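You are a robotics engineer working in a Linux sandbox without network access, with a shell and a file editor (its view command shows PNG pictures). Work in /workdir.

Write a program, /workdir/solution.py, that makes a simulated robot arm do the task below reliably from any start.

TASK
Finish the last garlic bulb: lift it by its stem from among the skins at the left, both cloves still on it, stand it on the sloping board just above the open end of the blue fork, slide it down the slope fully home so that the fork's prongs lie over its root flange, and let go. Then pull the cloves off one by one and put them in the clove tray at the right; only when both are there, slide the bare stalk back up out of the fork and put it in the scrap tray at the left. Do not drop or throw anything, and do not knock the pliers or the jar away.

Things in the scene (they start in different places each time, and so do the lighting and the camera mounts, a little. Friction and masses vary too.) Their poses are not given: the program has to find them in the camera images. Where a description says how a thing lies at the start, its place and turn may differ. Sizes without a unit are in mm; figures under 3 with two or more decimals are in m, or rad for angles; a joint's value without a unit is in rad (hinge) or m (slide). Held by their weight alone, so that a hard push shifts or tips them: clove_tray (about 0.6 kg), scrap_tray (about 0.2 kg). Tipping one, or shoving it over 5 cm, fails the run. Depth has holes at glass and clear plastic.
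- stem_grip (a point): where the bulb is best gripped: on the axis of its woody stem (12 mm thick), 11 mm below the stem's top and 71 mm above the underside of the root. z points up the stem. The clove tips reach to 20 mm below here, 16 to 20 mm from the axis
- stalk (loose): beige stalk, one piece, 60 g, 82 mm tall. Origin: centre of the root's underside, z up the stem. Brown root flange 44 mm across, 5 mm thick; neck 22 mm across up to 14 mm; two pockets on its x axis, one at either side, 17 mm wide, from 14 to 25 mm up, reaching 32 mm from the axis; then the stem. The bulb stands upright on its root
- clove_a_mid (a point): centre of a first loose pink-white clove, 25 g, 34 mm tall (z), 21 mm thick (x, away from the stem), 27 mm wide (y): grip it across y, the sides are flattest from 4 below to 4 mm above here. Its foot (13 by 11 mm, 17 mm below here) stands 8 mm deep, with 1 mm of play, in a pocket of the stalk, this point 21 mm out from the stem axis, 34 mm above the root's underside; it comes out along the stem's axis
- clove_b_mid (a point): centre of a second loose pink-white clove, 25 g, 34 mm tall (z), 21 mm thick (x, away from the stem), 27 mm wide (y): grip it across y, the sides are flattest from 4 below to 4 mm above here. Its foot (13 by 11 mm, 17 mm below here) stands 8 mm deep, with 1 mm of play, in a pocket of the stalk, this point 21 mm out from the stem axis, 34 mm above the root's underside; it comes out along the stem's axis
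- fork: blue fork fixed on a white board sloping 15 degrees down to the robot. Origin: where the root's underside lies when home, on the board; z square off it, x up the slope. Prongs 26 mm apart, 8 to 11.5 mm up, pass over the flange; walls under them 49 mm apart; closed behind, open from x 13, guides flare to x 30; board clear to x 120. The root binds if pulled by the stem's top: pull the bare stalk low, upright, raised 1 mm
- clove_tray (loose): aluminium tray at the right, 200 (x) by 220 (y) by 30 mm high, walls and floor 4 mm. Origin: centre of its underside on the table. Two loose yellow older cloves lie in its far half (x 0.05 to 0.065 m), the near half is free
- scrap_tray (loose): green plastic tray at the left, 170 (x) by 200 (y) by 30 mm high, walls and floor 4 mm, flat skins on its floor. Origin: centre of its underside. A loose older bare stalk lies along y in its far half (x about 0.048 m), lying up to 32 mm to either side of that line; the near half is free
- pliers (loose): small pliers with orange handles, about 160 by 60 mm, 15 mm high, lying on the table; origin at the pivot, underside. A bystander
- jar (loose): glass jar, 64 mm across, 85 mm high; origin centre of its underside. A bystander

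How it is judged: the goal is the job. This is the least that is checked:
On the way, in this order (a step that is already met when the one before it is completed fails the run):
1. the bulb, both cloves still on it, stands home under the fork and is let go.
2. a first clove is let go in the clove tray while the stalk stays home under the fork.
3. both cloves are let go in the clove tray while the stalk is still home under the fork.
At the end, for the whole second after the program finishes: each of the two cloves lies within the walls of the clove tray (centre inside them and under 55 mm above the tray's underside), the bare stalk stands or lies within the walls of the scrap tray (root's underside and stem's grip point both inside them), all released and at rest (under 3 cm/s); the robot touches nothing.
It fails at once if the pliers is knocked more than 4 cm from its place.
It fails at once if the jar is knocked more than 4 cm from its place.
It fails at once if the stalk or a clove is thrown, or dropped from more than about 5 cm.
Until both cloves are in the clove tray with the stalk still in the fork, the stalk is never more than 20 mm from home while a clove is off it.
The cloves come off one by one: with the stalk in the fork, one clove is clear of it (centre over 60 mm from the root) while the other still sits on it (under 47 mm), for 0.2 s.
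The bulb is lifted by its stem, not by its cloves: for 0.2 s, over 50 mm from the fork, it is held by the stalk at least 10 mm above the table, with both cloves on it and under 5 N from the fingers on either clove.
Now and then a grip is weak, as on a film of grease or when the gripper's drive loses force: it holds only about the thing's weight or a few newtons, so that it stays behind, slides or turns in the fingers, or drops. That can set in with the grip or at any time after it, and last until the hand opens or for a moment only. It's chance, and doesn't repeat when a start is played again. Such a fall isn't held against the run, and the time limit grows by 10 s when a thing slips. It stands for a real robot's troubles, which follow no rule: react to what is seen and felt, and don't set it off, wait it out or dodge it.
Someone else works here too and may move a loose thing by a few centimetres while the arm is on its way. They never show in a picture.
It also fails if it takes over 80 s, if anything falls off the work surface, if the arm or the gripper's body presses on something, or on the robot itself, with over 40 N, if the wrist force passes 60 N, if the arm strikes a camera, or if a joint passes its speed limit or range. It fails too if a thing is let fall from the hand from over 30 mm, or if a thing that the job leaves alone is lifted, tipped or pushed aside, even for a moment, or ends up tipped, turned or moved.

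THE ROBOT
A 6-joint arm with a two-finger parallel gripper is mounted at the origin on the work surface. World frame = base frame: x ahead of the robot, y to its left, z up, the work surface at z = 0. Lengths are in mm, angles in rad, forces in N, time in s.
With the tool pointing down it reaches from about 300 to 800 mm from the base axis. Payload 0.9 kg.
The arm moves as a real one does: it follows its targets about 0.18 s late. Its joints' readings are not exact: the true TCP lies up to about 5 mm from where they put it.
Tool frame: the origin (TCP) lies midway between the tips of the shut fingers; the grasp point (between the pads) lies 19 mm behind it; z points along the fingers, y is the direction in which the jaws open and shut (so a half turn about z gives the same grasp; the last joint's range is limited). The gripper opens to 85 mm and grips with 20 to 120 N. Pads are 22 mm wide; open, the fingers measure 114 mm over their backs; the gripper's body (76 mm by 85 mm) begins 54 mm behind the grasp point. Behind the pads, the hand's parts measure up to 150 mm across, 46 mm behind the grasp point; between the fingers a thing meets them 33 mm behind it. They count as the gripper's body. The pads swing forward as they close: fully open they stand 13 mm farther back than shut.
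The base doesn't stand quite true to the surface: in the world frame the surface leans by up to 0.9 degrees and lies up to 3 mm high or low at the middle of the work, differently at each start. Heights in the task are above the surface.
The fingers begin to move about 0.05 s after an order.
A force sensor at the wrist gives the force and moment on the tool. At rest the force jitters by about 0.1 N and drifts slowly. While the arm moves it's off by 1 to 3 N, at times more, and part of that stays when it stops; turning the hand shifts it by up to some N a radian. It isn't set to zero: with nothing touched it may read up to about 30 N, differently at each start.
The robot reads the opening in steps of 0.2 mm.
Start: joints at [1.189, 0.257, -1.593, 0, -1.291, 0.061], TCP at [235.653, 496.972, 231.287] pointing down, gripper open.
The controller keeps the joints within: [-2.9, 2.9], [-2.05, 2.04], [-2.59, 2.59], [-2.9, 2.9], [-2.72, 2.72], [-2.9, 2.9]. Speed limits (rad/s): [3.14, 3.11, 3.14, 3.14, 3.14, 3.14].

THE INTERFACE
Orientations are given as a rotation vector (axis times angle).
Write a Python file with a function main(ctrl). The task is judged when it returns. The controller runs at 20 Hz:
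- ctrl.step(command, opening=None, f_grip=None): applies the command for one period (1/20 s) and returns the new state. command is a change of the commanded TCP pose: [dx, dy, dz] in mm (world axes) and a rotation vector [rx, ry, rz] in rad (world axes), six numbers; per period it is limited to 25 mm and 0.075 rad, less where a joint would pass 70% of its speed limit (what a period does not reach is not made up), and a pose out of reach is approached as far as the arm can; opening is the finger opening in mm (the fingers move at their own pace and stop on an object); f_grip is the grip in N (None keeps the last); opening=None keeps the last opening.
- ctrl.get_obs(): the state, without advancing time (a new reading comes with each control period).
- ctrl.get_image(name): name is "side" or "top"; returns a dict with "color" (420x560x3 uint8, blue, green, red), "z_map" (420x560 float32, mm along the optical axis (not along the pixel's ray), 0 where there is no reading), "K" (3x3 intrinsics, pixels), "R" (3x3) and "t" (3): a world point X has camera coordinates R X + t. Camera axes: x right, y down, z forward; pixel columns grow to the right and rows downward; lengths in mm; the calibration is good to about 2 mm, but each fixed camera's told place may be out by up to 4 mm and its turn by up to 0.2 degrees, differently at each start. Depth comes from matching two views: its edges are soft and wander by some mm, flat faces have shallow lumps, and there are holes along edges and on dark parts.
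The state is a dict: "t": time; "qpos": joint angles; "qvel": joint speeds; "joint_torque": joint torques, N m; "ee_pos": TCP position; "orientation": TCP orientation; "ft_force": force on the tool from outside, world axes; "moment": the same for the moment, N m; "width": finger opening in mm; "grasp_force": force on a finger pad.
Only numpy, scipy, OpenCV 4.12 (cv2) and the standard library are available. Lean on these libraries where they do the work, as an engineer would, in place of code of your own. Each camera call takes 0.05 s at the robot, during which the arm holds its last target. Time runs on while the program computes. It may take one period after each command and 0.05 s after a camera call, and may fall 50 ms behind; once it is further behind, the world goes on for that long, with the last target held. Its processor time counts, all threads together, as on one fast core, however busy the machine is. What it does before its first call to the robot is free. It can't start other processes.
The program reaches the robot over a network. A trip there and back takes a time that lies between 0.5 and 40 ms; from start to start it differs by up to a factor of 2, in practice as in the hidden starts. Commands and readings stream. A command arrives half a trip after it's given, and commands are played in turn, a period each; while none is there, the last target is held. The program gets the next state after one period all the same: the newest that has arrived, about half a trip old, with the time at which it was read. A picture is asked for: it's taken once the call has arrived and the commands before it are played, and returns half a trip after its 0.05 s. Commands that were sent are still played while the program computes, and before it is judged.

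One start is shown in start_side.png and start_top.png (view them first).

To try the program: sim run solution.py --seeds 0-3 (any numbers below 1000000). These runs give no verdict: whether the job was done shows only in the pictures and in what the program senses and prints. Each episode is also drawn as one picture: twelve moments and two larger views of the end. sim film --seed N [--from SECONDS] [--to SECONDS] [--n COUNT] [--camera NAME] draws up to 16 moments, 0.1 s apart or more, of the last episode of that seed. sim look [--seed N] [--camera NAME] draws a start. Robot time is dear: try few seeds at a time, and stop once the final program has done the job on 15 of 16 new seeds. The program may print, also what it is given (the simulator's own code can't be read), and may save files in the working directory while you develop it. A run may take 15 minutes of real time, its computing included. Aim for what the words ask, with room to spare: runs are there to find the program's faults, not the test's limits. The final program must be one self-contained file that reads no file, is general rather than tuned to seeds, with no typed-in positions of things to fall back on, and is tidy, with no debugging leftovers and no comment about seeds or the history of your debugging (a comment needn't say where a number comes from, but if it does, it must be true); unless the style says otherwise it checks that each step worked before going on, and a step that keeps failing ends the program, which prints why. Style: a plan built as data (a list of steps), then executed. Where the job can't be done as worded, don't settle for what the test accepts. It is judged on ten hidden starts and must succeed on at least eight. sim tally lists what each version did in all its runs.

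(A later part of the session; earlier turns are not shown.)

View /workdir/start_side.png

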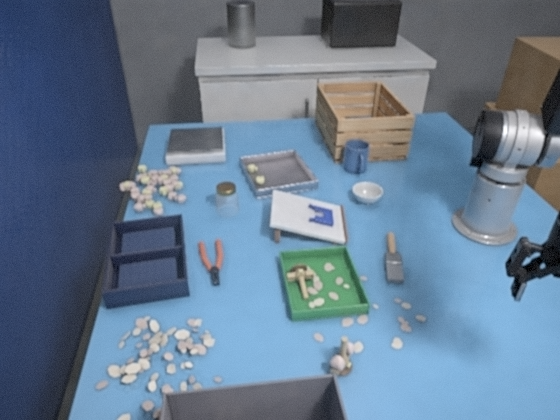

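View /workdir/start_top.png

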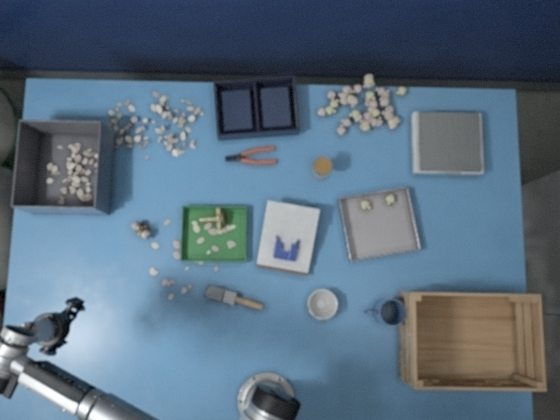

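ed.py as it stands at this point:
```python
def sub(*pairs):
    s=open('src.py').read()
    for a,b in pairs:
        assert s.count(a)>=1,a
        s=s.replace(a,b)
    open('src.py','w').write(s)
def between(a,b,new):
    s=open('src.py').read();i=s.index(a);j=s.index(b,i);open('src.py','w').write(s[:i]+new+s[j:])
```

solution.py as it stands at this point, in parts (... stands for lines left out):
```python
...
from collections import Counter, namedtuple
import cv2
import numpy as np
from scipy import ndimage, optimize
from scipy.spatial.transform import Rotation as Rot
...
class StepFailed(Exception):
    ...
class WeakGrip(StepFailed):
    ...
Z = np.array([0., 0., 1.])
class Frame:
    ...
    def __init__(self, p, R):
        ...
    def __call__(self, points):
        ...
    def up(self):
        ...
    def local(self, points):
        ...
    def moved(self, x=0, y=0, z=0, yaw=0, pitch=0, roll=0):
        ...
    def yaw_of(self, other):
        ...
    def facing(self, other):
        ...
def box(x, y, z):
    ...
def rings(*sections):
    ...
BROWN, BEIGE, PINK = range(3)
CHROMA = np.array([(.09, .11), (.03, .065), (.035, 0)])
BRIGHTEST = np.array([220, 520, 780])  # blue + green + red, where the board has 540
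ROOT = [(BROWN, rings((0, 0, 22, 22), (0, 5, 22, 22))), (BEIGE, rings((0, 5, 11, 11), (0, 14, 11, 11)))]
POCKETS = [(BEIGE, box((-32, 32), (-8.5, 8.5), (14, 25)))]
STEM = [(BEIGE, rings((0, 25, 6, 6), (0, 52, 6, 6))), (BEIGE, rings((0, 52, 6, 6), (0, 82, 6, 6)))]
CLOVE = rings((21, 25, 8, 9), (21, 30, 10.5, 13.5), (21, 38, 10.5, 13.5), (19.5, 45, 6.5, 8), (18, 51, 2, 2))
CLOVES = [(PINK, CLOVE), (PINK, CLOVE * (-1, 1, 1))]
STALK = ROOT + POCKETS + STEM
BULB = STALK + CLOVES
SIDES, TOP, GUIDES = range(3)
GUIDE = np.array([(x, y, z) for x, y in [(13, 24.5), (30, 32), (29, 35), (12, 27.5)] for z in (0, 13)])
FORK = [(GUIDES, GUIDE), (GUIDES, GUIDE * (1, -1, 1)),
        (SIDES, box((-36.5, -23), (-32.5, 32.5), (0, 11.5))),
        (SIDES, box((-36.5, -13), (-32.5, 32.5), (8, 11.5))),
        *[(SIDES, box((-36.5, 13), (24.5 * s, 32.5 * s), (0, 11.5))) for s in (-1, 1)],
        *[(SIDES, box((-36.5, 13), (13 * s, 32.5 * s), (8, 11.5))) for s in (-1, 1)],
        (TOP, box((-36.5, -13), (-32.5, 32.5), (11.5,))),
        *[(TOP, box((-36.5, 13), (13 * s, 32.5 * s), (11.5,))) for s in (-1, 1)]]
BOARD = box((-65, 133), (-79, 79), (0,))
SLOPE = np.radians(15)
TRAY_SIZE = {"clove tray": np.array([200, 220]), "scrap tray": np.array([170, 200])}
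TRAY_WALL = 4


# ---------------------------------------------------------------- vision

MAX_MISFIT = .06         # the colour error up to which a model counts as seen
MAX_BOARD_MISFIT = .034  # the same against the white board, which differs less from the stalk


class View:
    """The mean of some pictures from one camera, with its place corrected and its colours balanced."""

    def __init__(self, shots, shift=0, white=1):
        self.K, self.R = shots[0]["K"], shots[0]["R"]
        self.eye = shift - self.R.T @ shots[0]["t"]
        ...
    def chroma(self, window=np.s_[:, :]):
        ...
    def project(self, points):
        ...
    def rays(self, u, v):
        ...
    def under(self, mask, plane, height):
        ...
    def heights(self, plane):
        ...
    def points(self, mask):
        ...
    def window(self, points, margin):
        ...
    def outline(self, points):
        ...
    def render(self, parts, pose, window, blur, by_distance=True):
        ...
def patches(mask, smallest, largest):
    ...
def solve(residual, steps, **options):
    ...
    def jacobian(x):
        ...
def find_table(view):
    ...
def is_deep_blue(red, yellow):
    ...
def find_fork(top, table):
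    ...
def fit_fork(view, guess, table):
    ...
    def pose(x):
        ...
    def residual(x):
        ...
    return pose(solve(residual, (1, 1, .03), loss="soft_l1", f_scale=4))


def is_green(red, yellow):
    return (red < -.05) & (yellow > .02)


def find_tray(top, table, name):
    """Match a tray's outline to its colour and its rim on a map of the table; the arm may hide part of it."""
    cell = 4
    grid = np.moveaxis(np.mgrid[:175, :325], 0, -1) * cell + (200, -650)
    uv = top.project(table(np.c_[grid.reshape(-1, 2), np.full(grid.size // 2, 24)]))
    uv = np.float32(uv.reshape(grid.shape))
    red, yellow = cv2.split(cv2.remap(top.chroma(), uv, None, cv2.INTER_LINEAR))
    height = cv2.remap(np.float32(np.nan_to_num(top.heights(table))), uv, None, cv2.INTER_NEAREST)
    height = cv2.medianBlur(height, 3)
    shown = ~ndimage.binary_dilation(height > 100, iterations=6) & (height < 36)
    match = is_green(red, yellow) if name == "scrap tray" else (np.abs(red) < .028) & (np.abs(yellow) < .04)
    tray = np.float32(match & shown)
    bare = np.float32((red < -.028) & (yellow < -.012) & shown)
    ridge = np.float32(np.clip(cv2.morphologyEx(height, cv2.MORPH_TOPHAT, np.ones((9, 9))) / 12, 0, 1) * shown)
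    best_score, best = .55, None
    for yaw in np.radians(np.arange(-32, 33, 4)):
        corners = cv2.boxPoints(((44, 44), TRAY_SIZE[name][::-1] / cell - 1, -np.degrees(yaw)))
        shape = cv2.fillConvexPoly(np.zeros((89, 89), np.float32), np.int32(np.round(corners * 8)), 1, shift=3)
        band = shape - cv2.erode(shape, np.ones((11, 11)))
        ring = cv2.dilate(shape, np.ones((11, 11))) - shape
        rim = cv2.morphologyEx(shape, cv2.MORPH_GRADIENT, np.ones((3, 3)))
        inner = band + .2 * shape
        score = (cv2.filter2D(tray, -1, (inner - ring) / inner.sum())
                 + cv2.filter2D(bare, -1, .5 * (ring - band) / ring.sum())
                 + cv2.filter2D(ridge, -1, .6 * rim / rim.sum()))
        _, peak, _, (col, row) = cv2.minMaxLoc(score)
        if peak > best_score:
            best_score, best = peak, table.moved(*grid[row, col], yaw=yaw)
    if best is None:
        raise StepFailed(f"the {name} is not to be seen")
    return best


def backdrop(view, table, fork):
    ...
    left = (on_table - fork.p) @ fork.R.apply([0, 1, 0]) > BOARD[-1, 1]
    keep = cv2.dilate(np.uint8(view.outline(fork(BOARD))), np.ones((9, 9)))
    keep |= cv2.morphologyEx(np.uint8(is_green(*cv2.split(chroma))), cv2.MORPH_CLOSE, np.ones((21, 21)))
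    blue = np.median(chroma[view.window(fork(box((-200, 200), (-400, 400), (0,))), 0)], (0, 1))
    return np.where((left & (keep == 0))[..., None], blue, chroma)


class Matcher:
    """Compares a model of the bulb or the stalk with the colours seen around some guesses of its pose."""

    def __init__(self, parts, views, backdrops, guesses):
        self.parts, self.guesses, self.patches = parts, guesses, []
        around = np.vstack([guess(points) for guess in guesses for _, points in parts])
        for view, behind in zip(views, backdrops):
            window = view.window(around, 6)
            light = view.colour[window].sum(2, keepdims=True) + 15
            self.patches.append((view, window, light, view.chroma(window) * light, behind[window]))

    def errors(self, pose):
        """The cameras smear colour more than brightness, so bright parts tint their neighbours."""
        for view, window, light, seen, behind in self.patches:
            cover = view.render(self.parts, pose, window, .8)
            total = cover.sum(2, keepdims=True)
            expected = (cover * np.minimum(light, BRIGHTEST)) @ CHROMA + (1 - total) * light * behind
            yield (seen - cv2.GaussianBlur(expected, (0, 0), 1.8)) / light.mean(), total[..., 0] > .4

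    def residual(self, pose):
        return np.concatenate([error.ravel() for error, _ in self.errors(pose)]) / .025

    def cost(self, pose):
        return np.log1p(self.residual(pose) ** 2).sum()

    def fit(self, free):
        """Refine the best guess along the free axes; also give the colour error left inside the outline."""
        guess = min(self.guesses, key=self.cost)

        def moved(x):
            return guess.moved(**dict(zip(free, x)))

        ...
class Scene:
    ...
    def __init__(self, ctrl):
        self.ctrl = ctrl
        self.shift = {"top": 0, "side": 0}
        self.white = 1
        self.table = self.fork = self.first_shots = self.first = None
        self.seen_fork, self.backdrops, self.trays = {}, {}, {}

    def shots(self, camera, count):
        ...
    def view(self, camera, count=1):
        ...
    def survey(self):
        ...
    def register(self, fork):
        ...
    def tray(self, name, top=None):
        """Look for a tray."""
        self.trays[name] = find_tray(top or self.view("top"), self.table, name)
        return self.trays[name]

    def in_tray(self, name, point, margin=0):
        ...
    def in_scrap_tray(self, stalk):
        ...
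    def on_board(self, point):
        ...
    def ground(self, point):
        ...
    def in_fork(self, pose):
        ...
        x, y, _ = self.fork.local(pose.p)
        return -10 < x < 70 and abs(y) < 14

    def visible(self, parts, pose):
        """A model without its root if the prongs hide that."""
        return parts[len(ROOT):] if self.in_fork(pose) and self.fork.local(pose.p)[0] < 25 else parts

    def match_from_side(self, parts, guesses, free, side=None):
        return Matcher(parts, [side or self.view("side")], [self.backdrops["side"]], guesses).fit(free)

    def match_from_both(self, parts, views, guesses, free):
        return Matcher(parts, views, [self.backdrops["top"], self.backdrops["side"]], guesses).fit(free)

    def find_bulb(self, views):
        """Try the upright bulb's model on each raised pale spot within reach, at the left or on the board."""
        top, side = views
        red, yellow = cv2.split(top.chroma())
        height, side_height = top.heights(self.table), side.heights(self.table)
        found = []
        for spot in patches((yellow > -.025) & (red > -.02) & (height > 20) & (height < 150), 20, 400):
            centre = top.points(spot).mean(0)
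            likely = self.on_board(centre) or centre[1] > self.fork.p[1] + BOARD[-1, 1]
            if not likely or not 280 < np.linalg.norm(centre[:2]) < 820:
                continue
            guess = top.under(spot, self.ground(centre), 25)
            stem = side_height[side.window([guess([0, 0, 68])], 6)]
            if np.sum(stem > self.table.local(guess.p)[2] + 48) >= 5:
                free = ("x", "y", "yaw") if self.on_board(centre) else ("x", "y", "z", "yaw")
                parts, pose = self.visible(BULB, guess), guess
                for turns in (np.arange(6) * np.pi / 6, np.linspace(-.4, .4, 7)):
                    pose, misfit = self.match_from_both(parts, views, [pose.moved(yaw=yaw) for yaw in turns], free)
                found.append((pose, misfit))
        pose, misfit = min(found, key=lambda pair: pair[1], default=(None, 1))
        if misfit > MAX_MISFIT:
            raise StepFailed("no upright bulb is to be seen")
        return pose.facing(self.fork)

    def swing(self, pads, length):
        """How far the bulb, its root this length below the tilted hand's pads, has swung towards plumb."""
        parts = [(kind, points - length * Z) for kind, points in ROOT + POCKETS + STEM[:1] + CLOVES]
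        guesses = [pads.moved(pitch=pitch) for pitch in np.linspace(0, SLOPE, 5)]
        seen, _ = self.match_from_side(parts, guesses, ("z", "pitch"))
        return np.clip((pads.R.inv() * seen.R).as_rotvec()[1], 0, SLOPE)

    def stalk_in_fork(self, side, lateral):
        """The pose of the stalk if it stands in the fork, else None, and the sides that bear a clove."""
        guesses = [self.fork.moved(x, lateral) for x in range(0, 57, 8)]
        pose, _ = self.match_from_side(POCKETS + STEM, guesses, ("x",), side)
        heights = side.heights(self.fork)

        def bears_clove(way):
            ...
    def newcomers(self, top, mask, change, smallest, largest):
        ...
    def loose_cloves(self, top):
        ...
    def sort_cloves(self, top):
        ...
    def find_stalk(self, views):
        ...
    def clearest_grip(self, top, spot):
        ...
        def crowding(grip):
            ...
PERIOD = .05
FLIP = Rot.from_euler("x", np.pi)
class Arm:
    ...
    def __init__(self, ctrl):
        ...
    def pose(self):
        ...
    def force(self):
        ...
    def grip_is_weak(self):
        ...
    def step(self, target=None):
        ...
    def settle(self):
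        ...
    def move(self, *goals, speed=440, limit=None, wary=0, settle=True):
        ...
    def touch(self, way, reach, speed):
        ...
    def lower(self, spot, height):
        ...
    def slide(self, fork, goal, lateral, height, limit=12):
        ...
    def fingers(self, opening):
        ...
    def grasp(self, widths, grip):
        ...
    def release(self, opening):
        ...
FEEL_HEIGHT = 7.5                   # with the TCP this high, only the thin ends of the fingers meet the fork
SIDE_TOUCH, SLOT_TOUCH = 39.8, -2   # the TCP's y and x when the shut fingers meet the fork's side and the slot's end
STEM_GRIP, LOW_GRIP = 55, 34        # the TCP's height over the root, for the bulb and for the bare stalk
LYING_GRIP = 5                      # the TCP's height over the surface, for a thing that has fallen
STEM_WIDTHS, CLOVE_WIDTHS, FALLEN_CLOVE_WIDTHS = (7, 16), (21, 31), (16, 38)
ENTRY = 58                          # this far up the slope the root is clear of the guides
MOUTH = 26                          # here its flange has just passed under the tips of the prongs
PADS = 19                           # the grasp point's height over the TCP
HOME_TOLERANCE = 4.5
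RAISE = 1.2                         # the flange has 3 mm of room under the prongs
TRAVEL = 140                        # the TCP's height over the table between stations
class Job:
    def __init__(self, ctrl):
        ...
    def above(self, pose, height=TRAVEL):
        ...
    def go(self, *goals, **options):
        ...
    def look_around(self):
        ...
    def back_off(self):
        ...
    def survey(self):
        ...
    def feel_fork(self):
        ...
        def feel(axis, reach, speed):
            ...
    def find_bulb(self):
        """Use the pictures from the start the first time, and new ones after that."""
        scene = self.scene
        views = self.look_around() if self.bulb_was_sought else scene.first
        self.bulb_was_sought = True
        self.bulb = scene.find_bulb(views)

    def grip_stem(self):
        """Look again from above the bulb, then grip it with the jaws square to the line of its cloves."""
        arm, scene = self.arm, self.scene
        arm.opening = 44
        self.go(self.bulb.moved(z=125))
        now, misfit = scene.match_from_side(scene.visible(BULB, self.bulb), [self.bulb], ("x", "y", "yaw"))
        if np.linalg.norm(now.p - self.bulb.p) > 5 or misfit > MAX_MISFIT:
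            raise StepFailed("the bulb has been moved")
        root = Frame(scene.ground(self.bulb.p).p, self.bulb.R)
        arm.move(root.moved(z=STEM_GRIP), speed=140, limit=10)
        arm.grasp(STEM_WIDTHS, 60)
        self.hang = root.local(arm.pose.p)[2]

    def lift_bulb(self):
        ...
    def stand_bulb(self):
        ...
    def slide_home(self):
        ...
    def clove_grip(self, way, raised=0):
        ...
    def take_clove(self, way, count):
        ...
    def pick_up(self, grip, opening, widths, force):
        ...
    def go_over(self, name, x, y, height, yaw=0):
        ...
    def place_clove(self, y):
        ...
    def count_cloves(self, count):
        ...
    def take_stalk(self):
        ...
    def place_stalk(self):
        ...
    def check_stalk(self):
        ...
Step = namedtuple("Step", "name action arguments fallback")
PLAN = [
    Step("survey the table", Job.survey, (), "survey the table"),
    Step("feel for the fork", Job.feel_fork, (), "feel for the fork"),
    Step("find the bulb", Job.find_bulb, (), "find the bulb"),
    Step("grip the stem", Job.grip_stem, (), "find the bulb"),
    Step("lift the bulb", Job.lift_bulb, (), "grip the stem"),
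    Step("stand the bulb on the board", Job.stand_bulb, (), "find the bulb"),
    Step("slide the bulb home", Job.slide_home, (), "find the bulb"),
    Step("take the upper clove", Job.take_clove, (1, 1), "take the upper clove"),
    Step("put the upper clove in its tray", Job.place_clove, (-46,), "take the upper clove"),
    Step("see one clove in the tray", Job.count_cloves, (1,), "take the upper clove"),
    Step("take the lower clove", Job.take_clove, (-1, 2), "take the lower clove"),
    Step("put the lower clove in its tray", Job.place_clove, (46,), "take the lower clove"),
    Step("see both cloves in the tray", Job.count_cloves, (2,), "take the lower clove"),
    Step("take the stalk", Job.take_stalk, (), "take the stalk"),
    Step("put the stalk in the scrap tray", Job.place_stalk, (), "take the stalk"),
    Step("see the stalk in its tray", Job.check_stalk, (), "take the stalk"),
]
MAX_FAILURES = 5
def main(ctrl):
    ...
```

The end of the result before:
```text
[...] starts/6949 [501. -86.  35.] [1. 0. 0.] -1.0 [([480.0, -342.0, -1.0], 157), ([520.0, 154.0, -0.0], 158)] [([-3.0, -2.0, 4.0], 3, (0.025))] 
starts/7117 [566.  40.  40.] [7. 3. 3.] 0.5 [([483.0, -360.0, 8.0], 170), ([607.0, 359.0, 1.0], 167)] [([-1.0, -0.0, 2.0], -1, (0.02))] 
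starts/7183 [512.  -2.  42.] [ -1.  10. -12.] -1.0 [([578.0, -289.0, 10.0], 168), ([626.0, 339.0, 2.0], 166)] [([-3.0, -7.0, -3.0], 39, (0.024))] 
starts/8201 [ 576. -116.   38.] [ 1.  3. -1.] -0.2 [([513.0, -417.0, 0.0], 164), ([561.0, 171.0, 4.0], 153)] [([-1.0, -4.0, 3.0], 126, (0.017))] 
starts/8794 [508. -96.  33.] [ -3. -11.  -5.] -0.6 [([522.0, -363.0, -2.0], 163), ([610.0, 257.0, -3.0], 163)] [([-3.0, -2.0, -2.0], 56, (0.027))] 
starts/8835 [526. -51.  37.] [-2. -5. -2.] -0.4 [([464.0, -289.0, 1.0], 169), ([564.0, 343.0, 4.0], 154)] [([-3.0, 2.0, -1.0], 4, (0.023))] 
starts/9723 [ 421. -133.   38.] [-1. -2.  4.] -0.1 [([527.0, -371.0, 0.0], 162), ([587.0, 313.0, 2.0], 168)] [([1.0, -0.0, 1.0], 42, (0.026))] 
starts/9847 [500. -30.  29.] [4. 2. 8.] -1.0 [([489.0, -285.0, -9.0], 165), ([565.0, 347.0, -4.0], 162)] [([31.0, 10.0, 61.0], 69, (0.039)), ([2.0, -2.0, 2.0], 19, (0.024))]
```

```bash
cd /workdir && cp src.py src_v16.py && python3 - <<'E'
from ed import *
between('class Matcher:','    def residual(self, pose):','''class Matcher:
    """Compares a model of the bulb or the stalk with the colours seen around some guesses of its pose.

    Shade and glare weaken the model's contrast with what is behind it, at most to the share `faintest`.
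    """

    def __init__(self, parts, views, backdrops, guesses, faintest):
        self.parts, self.guesses, self.faintest, self.patches = parts, guesses, faintest, []
        around = np.vstack([guess(points) for guess in guesses for _, points in parts])
        for view, behind in zip(views, backdrops):
            window = view.window(around, 6)
            light = view.colour[window].sum(2, keepdims=True) + 15
            behind = light * behind[window]
            seen = view.chroma(window) * light - cv2.GaussianBlur(behind, (0, 0), 1.8)
            self.patches.append((view, window, light, seen, behind))

    def errors(self, pose):
        """The cameras smear colour more than brightness, so bright parts tint their neighbours."""
        for view, window, light, seen, behind in self.patches:
            cover = view.render(self.parts, pose, window, .8)
            total = cover.sum(2, keepdims=True)
            expected = cv2.GaussianBlur((cover * np.minimum(light, BRIGHTEST)) @ CHROMA - total * behind, (0, 0), 1.8)
            contrast = np.clip(np.sum(seen * expected) / (np.sum(expected ** 2) + 1), self.faintest, 1)
            yield (seen - contrast * expected) / light.mean(), total[..., 0] > .4

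''')
sub(('''    def match_from_side(self, parts, guesses, free, side=None):
        return Matcher(parts, [side or self.view("side")], [self.backdrops["side"]], guesses).fit(free)

    def match_from_both(self, parts, views, guesses, free):
        return Matcher(parts, views, [self.backdrops["top"], self.backdrops["side"]], guesses).fit(free)
''','''    def match(self, parts, views, guesses, free):
        """Fit a model to the views from top and side, or to the side view alone."""
        backdrops = [self.backdrops["top"], self.backdrops["side"]][-len(views):]
        faintest = 1 if self.on_board(guesses[0].p) else FAINTEST  # there, a faint model would match bare board
        return Matcher(parts, views, backdrops, guesses, faintest).fit(free)

    def match_from_side(self, parts, guesses, free, side=None):
        return self.match(parts, [side or self.view("side")], guesses, free)
'''),
('''MAX_BOARD_MISFIT = .034''','''FAINTEST = .6
MAX_BOARD_MISFIT = .034'''),
('''                found.append((pose, misfit))
                log("cand", found[-1][0].p, guess.local(found[-1][0].p), np.degrees(self.table.yaw_of(found[-1][0])), found[-1][1])  #DEV
''','''                log("cand", pose.p, guess.local(pose.p), np.degrees(self.table.yaw_of(pose)), misfit)  #DEV
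                if abs(guess.local(pose.p)[2]) < 16:
                    found.append((pose, misfit))
'''))
s=open('src.py').read().replace('match_from_both','match');open('src.py','w').write(s)
E
cat > t14.py <<'E'
exec(open('rp.py').read());QUIET=True
FAINTEST=float(sys.argv[1])
ns={'log':lambda*a:None};exec(open('src_v16.py').read(),ns)
R=[]
for d in sorted(glob.glob('starts/*')):
    c=Fake(d);S=Scene(c);S.survey();S.register(S.fork)
    O=ns['Scene'](Fake(d));O.__dict__.update(S.__dict__)
    try:b=S.find_bulb(S.first)
    except StepFailed:print(d,'NO');continue
    try:o=O.find_bulb(S.first)
    except Exception:o=b
    side=S.first[1]
    _,m2=S.match(BULB,S.first,[b],("x",))
    now,m=S.match_from_side(BULB,[b],("x","y","yaw"),side)
    ab=[]
    for dx,dy in((25,0),(-25,0),(0,25),(0,-25),(45,0),(0,-45)):
        g=Frame(b.p+(dx,dy,0),b.R);n,mm=S.match_from_side(BULB,[g],("x","y","yaw"),side)
        if np.linalg.norm(n.p-g.p)<5:ab.append(mm)
    # depth yaw
    top=S.first[0];P=b.local(top.points(top.outline(b(box((-45,45),(-45,45),(0,50))))));P=P[(P[:,2]>24)&(np.linalg.norm(P[:,:2],axis=1)<45)][:,:2]
    e=np.linalg.eigh(np.cov(P.T))[1][:,1];dy=np.degrees(np.arctan(e[1]/e[0]))
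    r=[*o.local(b.p),np.degrees(o.yaw_of(b)),dy,m2*1000,m*1000,np.linalg.norm(now.p-b.p),min(ab or [.099])*1000];R.append(r)
    if np.abs(r[:2]).max()>2 or abs(r[3])>8 or abs(dy)>22 or m>.036 or r[-1]<50 or d[-4:]=='5958':print(d,np.round(r,1),np.degrees(S.table.yaw_of(b)).round())
R=np.array(R);print('dx dy dz dyaw depthyaw m2 m relook absent');print(R.mean(0).round(1),R.std(0).round(1),R.min(0).round(1),R.max(0).round(1),sep='\n')
E
for f in 1 .7 .5; do (python3 t14.py $f > o$f.txt 2>&1 &) ; done; sleep 100; while pgrep -f t14.py >/dev/null; do sleep 3; done; tail -n 40 o1.txt o.7.txt o.5.txt
```

```text
==> o1.txt <==
starts/12572 [ 0.  -0.   0.   0.   9.5 38.  38.2  1.2 99. ] -39.0
starts/15072 [ 0.  -0.  -0.  -0.  15.7 20.1 19.6  1.3 30.7] 2.0
starts/22397 [-0.   0.   0.  -0.   5.7 29.1 29.5  0.7 39.5] 9.0
starts/2388 [-0.   0.   0.  -0.   6.8 45.2 45.1  0.8 99. ] -32.0
starts/25082 [-0.  -0.  -0.   0.  10.3 37.  37.9  4.2 99. ] -37.0
starts/25869 [-0.  -0.   0.   0.   2.8 36.9 36.2  0.7 99. ] -12.0
starts/26694 [ -0.    0.    0.   -0.  -12.4  23.3  22.8   2.2  36.9] -27.0
starts/43107 [ 0.  -0.  -0.  -0.  -0.3 30.3 30.9  1.7 47.5] 33.0
starts/5958 NO
starts/7183 [ -0.   -0.   -0.    0.  -17.3  24.8  24.7   1.   41.5] 39.0
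starts/8835 [  0.   -0.   -0.   -0.  -25.4  23.   23.1   0.6  99. ] 4.0
dx dy dz dyaw depthyaw m2 m relook absent
[-0.   0.   0.   0.  -2.4 24.5 23.5  0.8 95. ]
[ 0.   0.   0.   0.   8.6  5.6  6.2  1.1 14.1]
[ -0.   -0.   -0.   -0.  -25.4  13.6   9.8   0.   30.7]
[ 0.   0.   0.   0.  15.9 45.2 45.1  7.7 99. ]

==> o.7.txt <==
starts/10962 [ 0.8  0.9  3.  -8.8  0.8 12.6 12.6  0.  99. ] 17.0
starts/11016 [ 2.4 -0.4  3.6 -0.6 -1.2 10.5 10.5  0.  67.6] 57.0
starts/1505 [  1.2  -0.7   4.7   5.6 -24.7  10.5  10.    2.6  99. ] -48.0
starts/17250 [ 3.2  0.8  4.  -4.8 -4.4 13.  13.2  0.3 99. ] 41.0
starts/18985 [-0.5 -1.1  2.5  0.6 -5.6 13.3 13.2  0.2 20.9] -56.0
starts/22397 [-0.  -1.4  6.4 -1.4  8.3 13.8 15.   3.3 19.8] 8.0
starts/22736 [ 0.2 -0.9 -0.5 10.7  0.3 11.2 11.2  0.  99. ] -43.0
starts/22883 [-1.   0.5  0.2  9.  -8.9 11.8 11.8  0.  99. ] -70.0
starts/23555 [  1.4   0.3   1.8 -12.9   9.6  10.5  10.5   0.   99. ] 32.0
starts/23961 [-0.8  1.5  4.5  6.3 10.  11.3 11.3  0.2 38.5] -48.0
starts/2446 [ -1.3  -0.    3.9 -13.2   3.1  15.9  15.8   0.1  99. ] 11.0
starts/2487 [  2.6   0.9   3.6 -10.6   0.2  10.8  10.8   0.2  99. ] 43.0
starts/26694 [  0.2  -0.8   3.1  -0.5 -11.8  11.6  11.6   0.6  19.2] -27.0
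starts/29218 [ 0.2  2.1  2.9 -1.1  5.8 12.8 12.8  0.2 99. ] -30.0
starts/30139 [ 1.   1.1  2.1 -9.1 -4.9  8.6  8.6  0.  99. ] 31.0
starts/40184 [ 0.1  0.8  3.1  9.1  1.8 12.  11.9  0.1 99. ] -49.0
starts/43107 [ -1.7  -1.    6.2 -10.6  12.3  17.4  19.3   4.6  99. ] 23.0
starts/43544 [ 2.3 -0.7  4.7 -1.4 -8.1 13.1 13.   0.1 99. ] 57.0
starts/45764 [ -1.   -0.9   4.5 -12.5  -1.9  10.1  10.7   0.4  31.8] 8.0
starts/5958 [ 0.   0.   0.   0.  -0.2 34.5 33.1  2.  56.6] -16.0
starts/7183 [ 0.8  0.3  3.9 -8.6 -7.3 15.  14.3  0.8 99. ] 30.0
dx dy dz dyaw depthyaw m2 m relook absent
[ 0.2  0.3  2.8 -1.7 -0.5 12.3 12.2  0.5 93.9]
[ 0.9  0.9  1.4  4.7  6.8  3.4  3.4  0.9 17.5]
[ -1.7  -1.8  -0.5 -13.2 -24.7   7.3   7.3   0.   19.2]
[ 3.2  2.1  8.2 10.7 15.8 34.5 33.1  5.1 99. ]

==> o.5.txt <==
starts/10962 [ 0.8  0.9  2.9 -8.8  0.8 12.6 12.1  0.7 99. ] 17.0
starts/11016 [ 2.4 -0.4  3.5 -0.5 -1.  10.5 10.5  0.  99. ] 57.0
starts/13026 [ 0.8  0.1  3.1 -8.6 -6.8  9.7  9.7  0.  99. ] 44.0
starts/1505 [  1.4  -0.6   6.2   7.2 -28.    9.9   9.7   2.4  13. ] -47.0
starts/15072 NO
starts/17250 [ 3.2  0.8  4.  -4.8 -4.4 13.  13.2  0.3 99. ] 41.0
starts/18985 [ 0.  -0.8  4.7  4.9 -9.5 12.7  8.6  0.  15. ] -52.0
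starts/19978 [ 0.1 -0.1  2.1 -8.8 -1.  13.7 13.6  0.7 99. ] 35.0
starts/22397 [-0.4 -2.3 10.5 -2.2  8.1 10.9 12.6  4.8 99. ] 7.0
starts/22736 [ 0.2 -0.9 -0.5 10.7  0.3 11.2 11.2  0.  99. ] -43.0
starts/22883 [-1.3  0.7  0.6  9.  -8.9 11.8 11.8  0.  99. ] -70.0
starts/23555 [  1.4   0.3   1.8 -12.9   9.6  10.5  10.5   0.   99. ] 32.0
starts/23961 [-0.7  1.4  4.6  6.6  9.1 11.4 11.3  0.2 29.4] -47.0
starts/2446 [ -1.4   0.    5.  -15.7   7.2  13.5  14.1   1.3  99. ] 9.0
starts/2487 [  2.8   0.9   3.9 -10.2   0.2  10.8  10.8   0.   99. ] 43.0
starts/26694 [  0.4  -1.    3.1   0.4 -12.7  11.4  11.5   0.8  16. ] -26.0
starts/29218 [ 0.1  2.3  3.1 -1.2  5.8 12.9 12.8  0.1 99. ] -30.0
starts/30139 [ 1.2  1.3  2.5 -9.6 -5.   8.5  8.5  0.2 99. ] 30.0
starts/40184 [ 0.3  0.7  3.2 10.4  1.1 10.8 10.8  0.1 99. ] -48.0
starts/43107 NO
starts/43544 [ 2.3 -0.7  4.7 -1.4 -8.1 13.1 13.   0.1 99. ] 57.0
starts/45764 [ -1.3  -1.2   5.2 -12.6  -1.7   9.6  10.    0.5  15. ] 8.0
starts/5958 [ 0.   0.   0.   0.   0.7 23.5 21.9  3.  44.1] -16.0
starts/7183 [  0.8   0.6   4.8 -10.5  -5.7  14.1  13.2   1.   99. ] 28.0
starts/8794 [ 0.9  0.3  3.1 -5.6  2.2 12.7 12.8  0.5 37. ] 50.0
starts/9847 [ -0.   -0.9   3.5 -10.2   5.8   9.4   8.7   0.6  99. ] 8.0
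dx dy dz dyaw depthyaw m2 m relook absent
[ 0.3  0.3  3.  -1.7 -0.8 11.7 11.5  0.5 93.4]
[ 0.9  0.9  1.6  5.   6.8  2.2  2.2  0.8 19.9]
[ -1.6  -2.3  -0.5 -15.7 -28.    7.3   7.3   0.   13. ]
[ 3.2  2.3 10.5 10.7 11.6 23.5 21.9  4.9 99. ]
```

```bash
cd /workdir && python3 - <<'E'
from ed import *
sub(('''MAX_MISFIT = .06         # the colour error up to which a model counts as seen
FAINTEST = .6
MAX_BOARD_MISFIT = .034  # the same against the white board, which differs less from the stalk
''','''MAX_MISFIT = .045        # the colour error up to which a model counts as seen
MAX_BOARD_MISFIT = .034  # the same against the white board, which differs less from the stalk
FAINTEST = .65           # the least share of its contrast with the table that a thing shows
'''),
('< 16:\n                    found','< 30:\n                    found'),
('''def find_tray(top, table, name):
    """Match a tray's outline to its colour and its rim on a map of the table; the arm may hide part of it."""
''','''def find_tray(top, table, name, around, radius):
    """Match a tray's outline to its colour and its rim within a circle on a map of the table.

    The arm may hide part of it.
    """
'''),
('''    best_score, best = .55, None
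''','''    allowed = np.uint8(np.linalg.norm(grid - around[:2], axis=2) < radius)
    best_score, best = .55, None
'''),
('cv2.minMaxLoc(score)','cv2.minMaxLoc(score, allowed)'),
('''        """Look for a tray."""
        self.trays[name] = find_tray(top or self.view("top"), self.table, name)
''','''        """Look for a tray: near where it was or, the first time, anywhere within reach."""
        around, radius = (self.trays[name].p, 100) if name in self.trays else (self.table.p, 820)
        self.trays[name] = find_tray(top or self.view("top"), self.table, name, around, radius)
'''),
('''        now, misfit = scene.match_from_side(scene.visible(BULB, self.bulb), [self.bulb], ("x", "y", "yaw"))
''','''        guesses = [self.bulb.moved(x, y) for x in (0, -20, 20) for y in (0, -20, 20)]
        now, misfit = scene.match_from_side(scene.visible(BULB, self.bulb), guesses, ("x", "y", "yaw"))
'''))
E
cat > t15.py <<'E'
exec(open('rp.py').read());QUIET=True
R=[]
for d in sorted(glob.glob('starts/*')):
    c=Fake(d);S=Scene(c);S.survey();S.register(S.fork)
    try:b=S.find_bulb(S.first)
    except StepFailed:print(d,'NO');continue
    def re(b):
        n,m=S.match_from_side(BULB,[b.moved(x,y) for x in(0,-20,20) for y in(0,-20,20)],("x","y","yaw"),S.first[1]);return np.linalg.norm(n.p-b.p),m
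    dd,m=re(b)
    missed=[o for o in((25,0),(-25,0),(0,25),(0,-25),(0,45),(0,-45),(40,20)) if (lambda r:r[0]<5 and r[1]<MAX_MISFIT)(re(Frame(b.p+(*o,0),b.R)))]
    R.append((dd,m*1000,S.ground(b.p).local(b.p)[2],max(np.linalg.norm(t.p[:2]) for t in S.trays.values())))
    if dd>3.5 or m>.03 or missed:print(d,round(dd,1),round(m,3),missed)
print(np.max(R,0),np.mean(R,0))
for d in sorted(glob.glob('runs/*')):
    try:c,S=load(d)
    except Exception:continue
    o=[]
    for l in c.L:
        if l[0]=='top' and l[1]:
            for n in S.trays:
                if np.linalg.norm(l[1]['ee_pos'][:2]-S.trays[n].p[:2])<110:
                    p=S.trays[n];o.append(round(float(np.linalg.norm(S.tray(n,at(c,S,l[1]['t'],'top')[0]).p-p.p))));S.trays[n]=p
    print(d,o,end=' | ')
E
python3 t15.py
```

```text
starts/18985 0.1 0.01 [(25, 0)]
starts/22397 30.5 0.018 []
starts/26694 21.1 0.017 []
starts/32118 5.5 0.014 []
starts/43107 35.4 0.023 []
[ 35.39200828  28.46000595  13.68102108 722.93250098] [  1.29222518  11.57039123   4.60125977 667.41354781]
runs/11850 [6, 4, 4] | runs/11861 [0, 4, 0] | runs/12909 [9] | runs/13026 [6, 4, 0] | runs/15018 [4, 0, 0] | runs/16187 [4, 4, 4] | runs/1941 [0, 0, 4] | runs/23492 [0, 4, 0] | runs/2388 [0, 6, 0] | runs/23961 [4, 0, 0] | runs/2487 [4, 0, 0] | runs/27291 [0, 0, 0] | runs/32736 [4, 4, 4] | runs/32829 [4, 0, 4] | runs/32855 [0, 6, 0] | runs/3484 [8, 0, 4] | runs/3606 [4, 4, 4] | runs/40184 [0, 4, 0] | runs/4139 [4, 0, 4] | runs/4158 [0, 6, 0] | runs/43107 [4, 0, 4] | runs/5958 [4, 4] | runs/5998 [4, 4, 0] | runs/6039 [6, 0, 0] | runs/7117 [0, 0, 4] | runs/9248 [0, 4, 0] |
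```

```bash
cd /workdir && python3 - <<'E'
from ed import *
between('''        guesses = [self.bulb.moved(x, y) for x''','''            raise StepFailed("the bulb has been moved")''','''        if scene.bulb_has_moved(self.bulb):
''')
sub(('''            raise StepFailed("no upright bulb is to be seen")
        return pose.facing(self.fork)
''','''            raise StepFailed("no upright bulb is to be seen")
        self.bulb_view = side
        return pose.facing(self.fork)

    def bulb_has_moved(self, pose):
        """Seek the bulb's picture, from when it was found at this pose, in a new view from the side."""
        before, now = self.bulb_view, self.view("side")
        points = pose(np.vstack([points for _, points in BULB]))
        small, large = before.window(points, 2), before.window(points, 32)
        mask = before.render(BULB, pose, small, .8).sum(2)
        errors = cv2.matchTemplate(now.chroma(large), before.chroma(small), cv2.TM_SQDIFF, mask=mask)
        error, _, (col, row), _ = cv2.minMaxLoc(errors / (2 * np.sum(mask ** 2)))
        shift = np.hypot(col + large[1].start - small[1].start, row + large[0].start - small[0].start)
        log("relook", shift, np.sqrt(abs(error)))  #DEV
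        return shift > 3 or error > .03 ** 2
'''),
('self.table = self.fork = self.first_shots = self.first = None','self.table = self.fork = self.first_shots = self.first = self.bulb_view = None'))
E
grep -n -A14 'def grip_stem' src.py
cat > t16.py <<'E'
exec(open('rp.py').read())
for d in sorted(glob.glob('runs/*')):
    QUIET=True
    try:c,S=load(d);b=S.find_bulb(S.first)
    except Exception as e:print(d,'skip');continue
    QUIET=False
    for l in c.L:
        if l[0]=='side' and l[1] and np.linalg.norm(l[1]['ee_pos']-b([0,0,125]))<30 and l[1]['t']<30:
            v=at(c,S,l[1]['t'])[0];S.view=lambda n:v;print(d,round(l[1]['t']),end=' ');S.bulb_has_moved(b)
    # synthetic move: shift the picture
    w=copy=__import__('copy').copy(v);w.colour=np.roll(v.colour,(6,-3),(0,1));S.view=lambda n:w;QUIET=True;assert S.bulb_has_moved(b)
E
python3 t16.py
```

```text
819:    def grip_stem(self):
820-        """Look again from above the bulb, then grip it with the jaws square to the line of its cloves."""
821-        arm, scene = self.arm, self.scene
822-        arm.opening = 44
823-        self.go(self.bulb.moved(z=125))
824-        if scene.bulb_has_moved(self.bulb):
825-            raise StepFailed("the bulb has been moved")
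826-        root = Frame(scene.ground(self.bulb.p).p, self.bulb.R)
827-        arm.move(root.moved(z=STEM_GRIP), speed=140, limit=10)
828-        arm.grasp(STEM_WIDTHS, 60)
829-        self.hang = root.local(arm.pose.p)[2]
830-
831-    def lift_bulb(self):
832-        """Lift the bulb, unless it stands in the fork already; if the grip weakens, put it straight back."""
833-        arm = self.arm
runs/11850 13 relook 0.0 0.003
runs/11850 17 relook 1.0 0.005
runs/11850 18 relook 0.0 0.003
runs/11850 26 relook 1.4 0.005
runs/11861 13 relook 0.0 0.003
runs/12909 15 relook 0.0 0.002
runs/13026 14 relook 0.0 0.007
runs/13026 19 relook 0.0 0.007
runs/15018 13 relook 0.0 0.002
runs/15018 18 relook 0.0 0.004
runs/16187 13 relook 0.0 0.002
runs/16187 18 relook 0.0 0.002
runs/1941 13 relook 0.0 0.001
runs/1941 18 relook 1.4 0.005
runs/1941 24 relook 1.4 0.005
runs/19608 skip
runs/2165 skip
runs/23492 14 relook 0.0 0.003
runs/2388 13 relook 0.0 0.002
runs/23961 13 relook 0.0 0.003
runs/2487 15 relook 0.0 0.002
runs/27291 14 relook 0.0 0.003
runs/31342 skip
runs/32736 13 relook 0.0 0.003
runs/32829 13 relook 0.0 0.003
runs/32855 13 relook 0.0 0.004
runs/32855 13 relook 0.0 0.004
runs/3484 13 relook 0.0 0.002
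runs/3606 12 relook 0.0 0.002
runs/40184 13 relook 0.0 0.005
runs/4139 13 relook 0.0 0.003
runs/4158 14 relook 0.0 0.004
runs/43107 14 relook 0.0 0.002
runs/5958 20 relook 0.0 0.004
runs/5998 13 relook 0.0 0.002
runs/6039 14 relook 0.0 0.004
runs/7117 13 relook 0.0 0.004
runs/9248 19 relook 0.0 0.002
```

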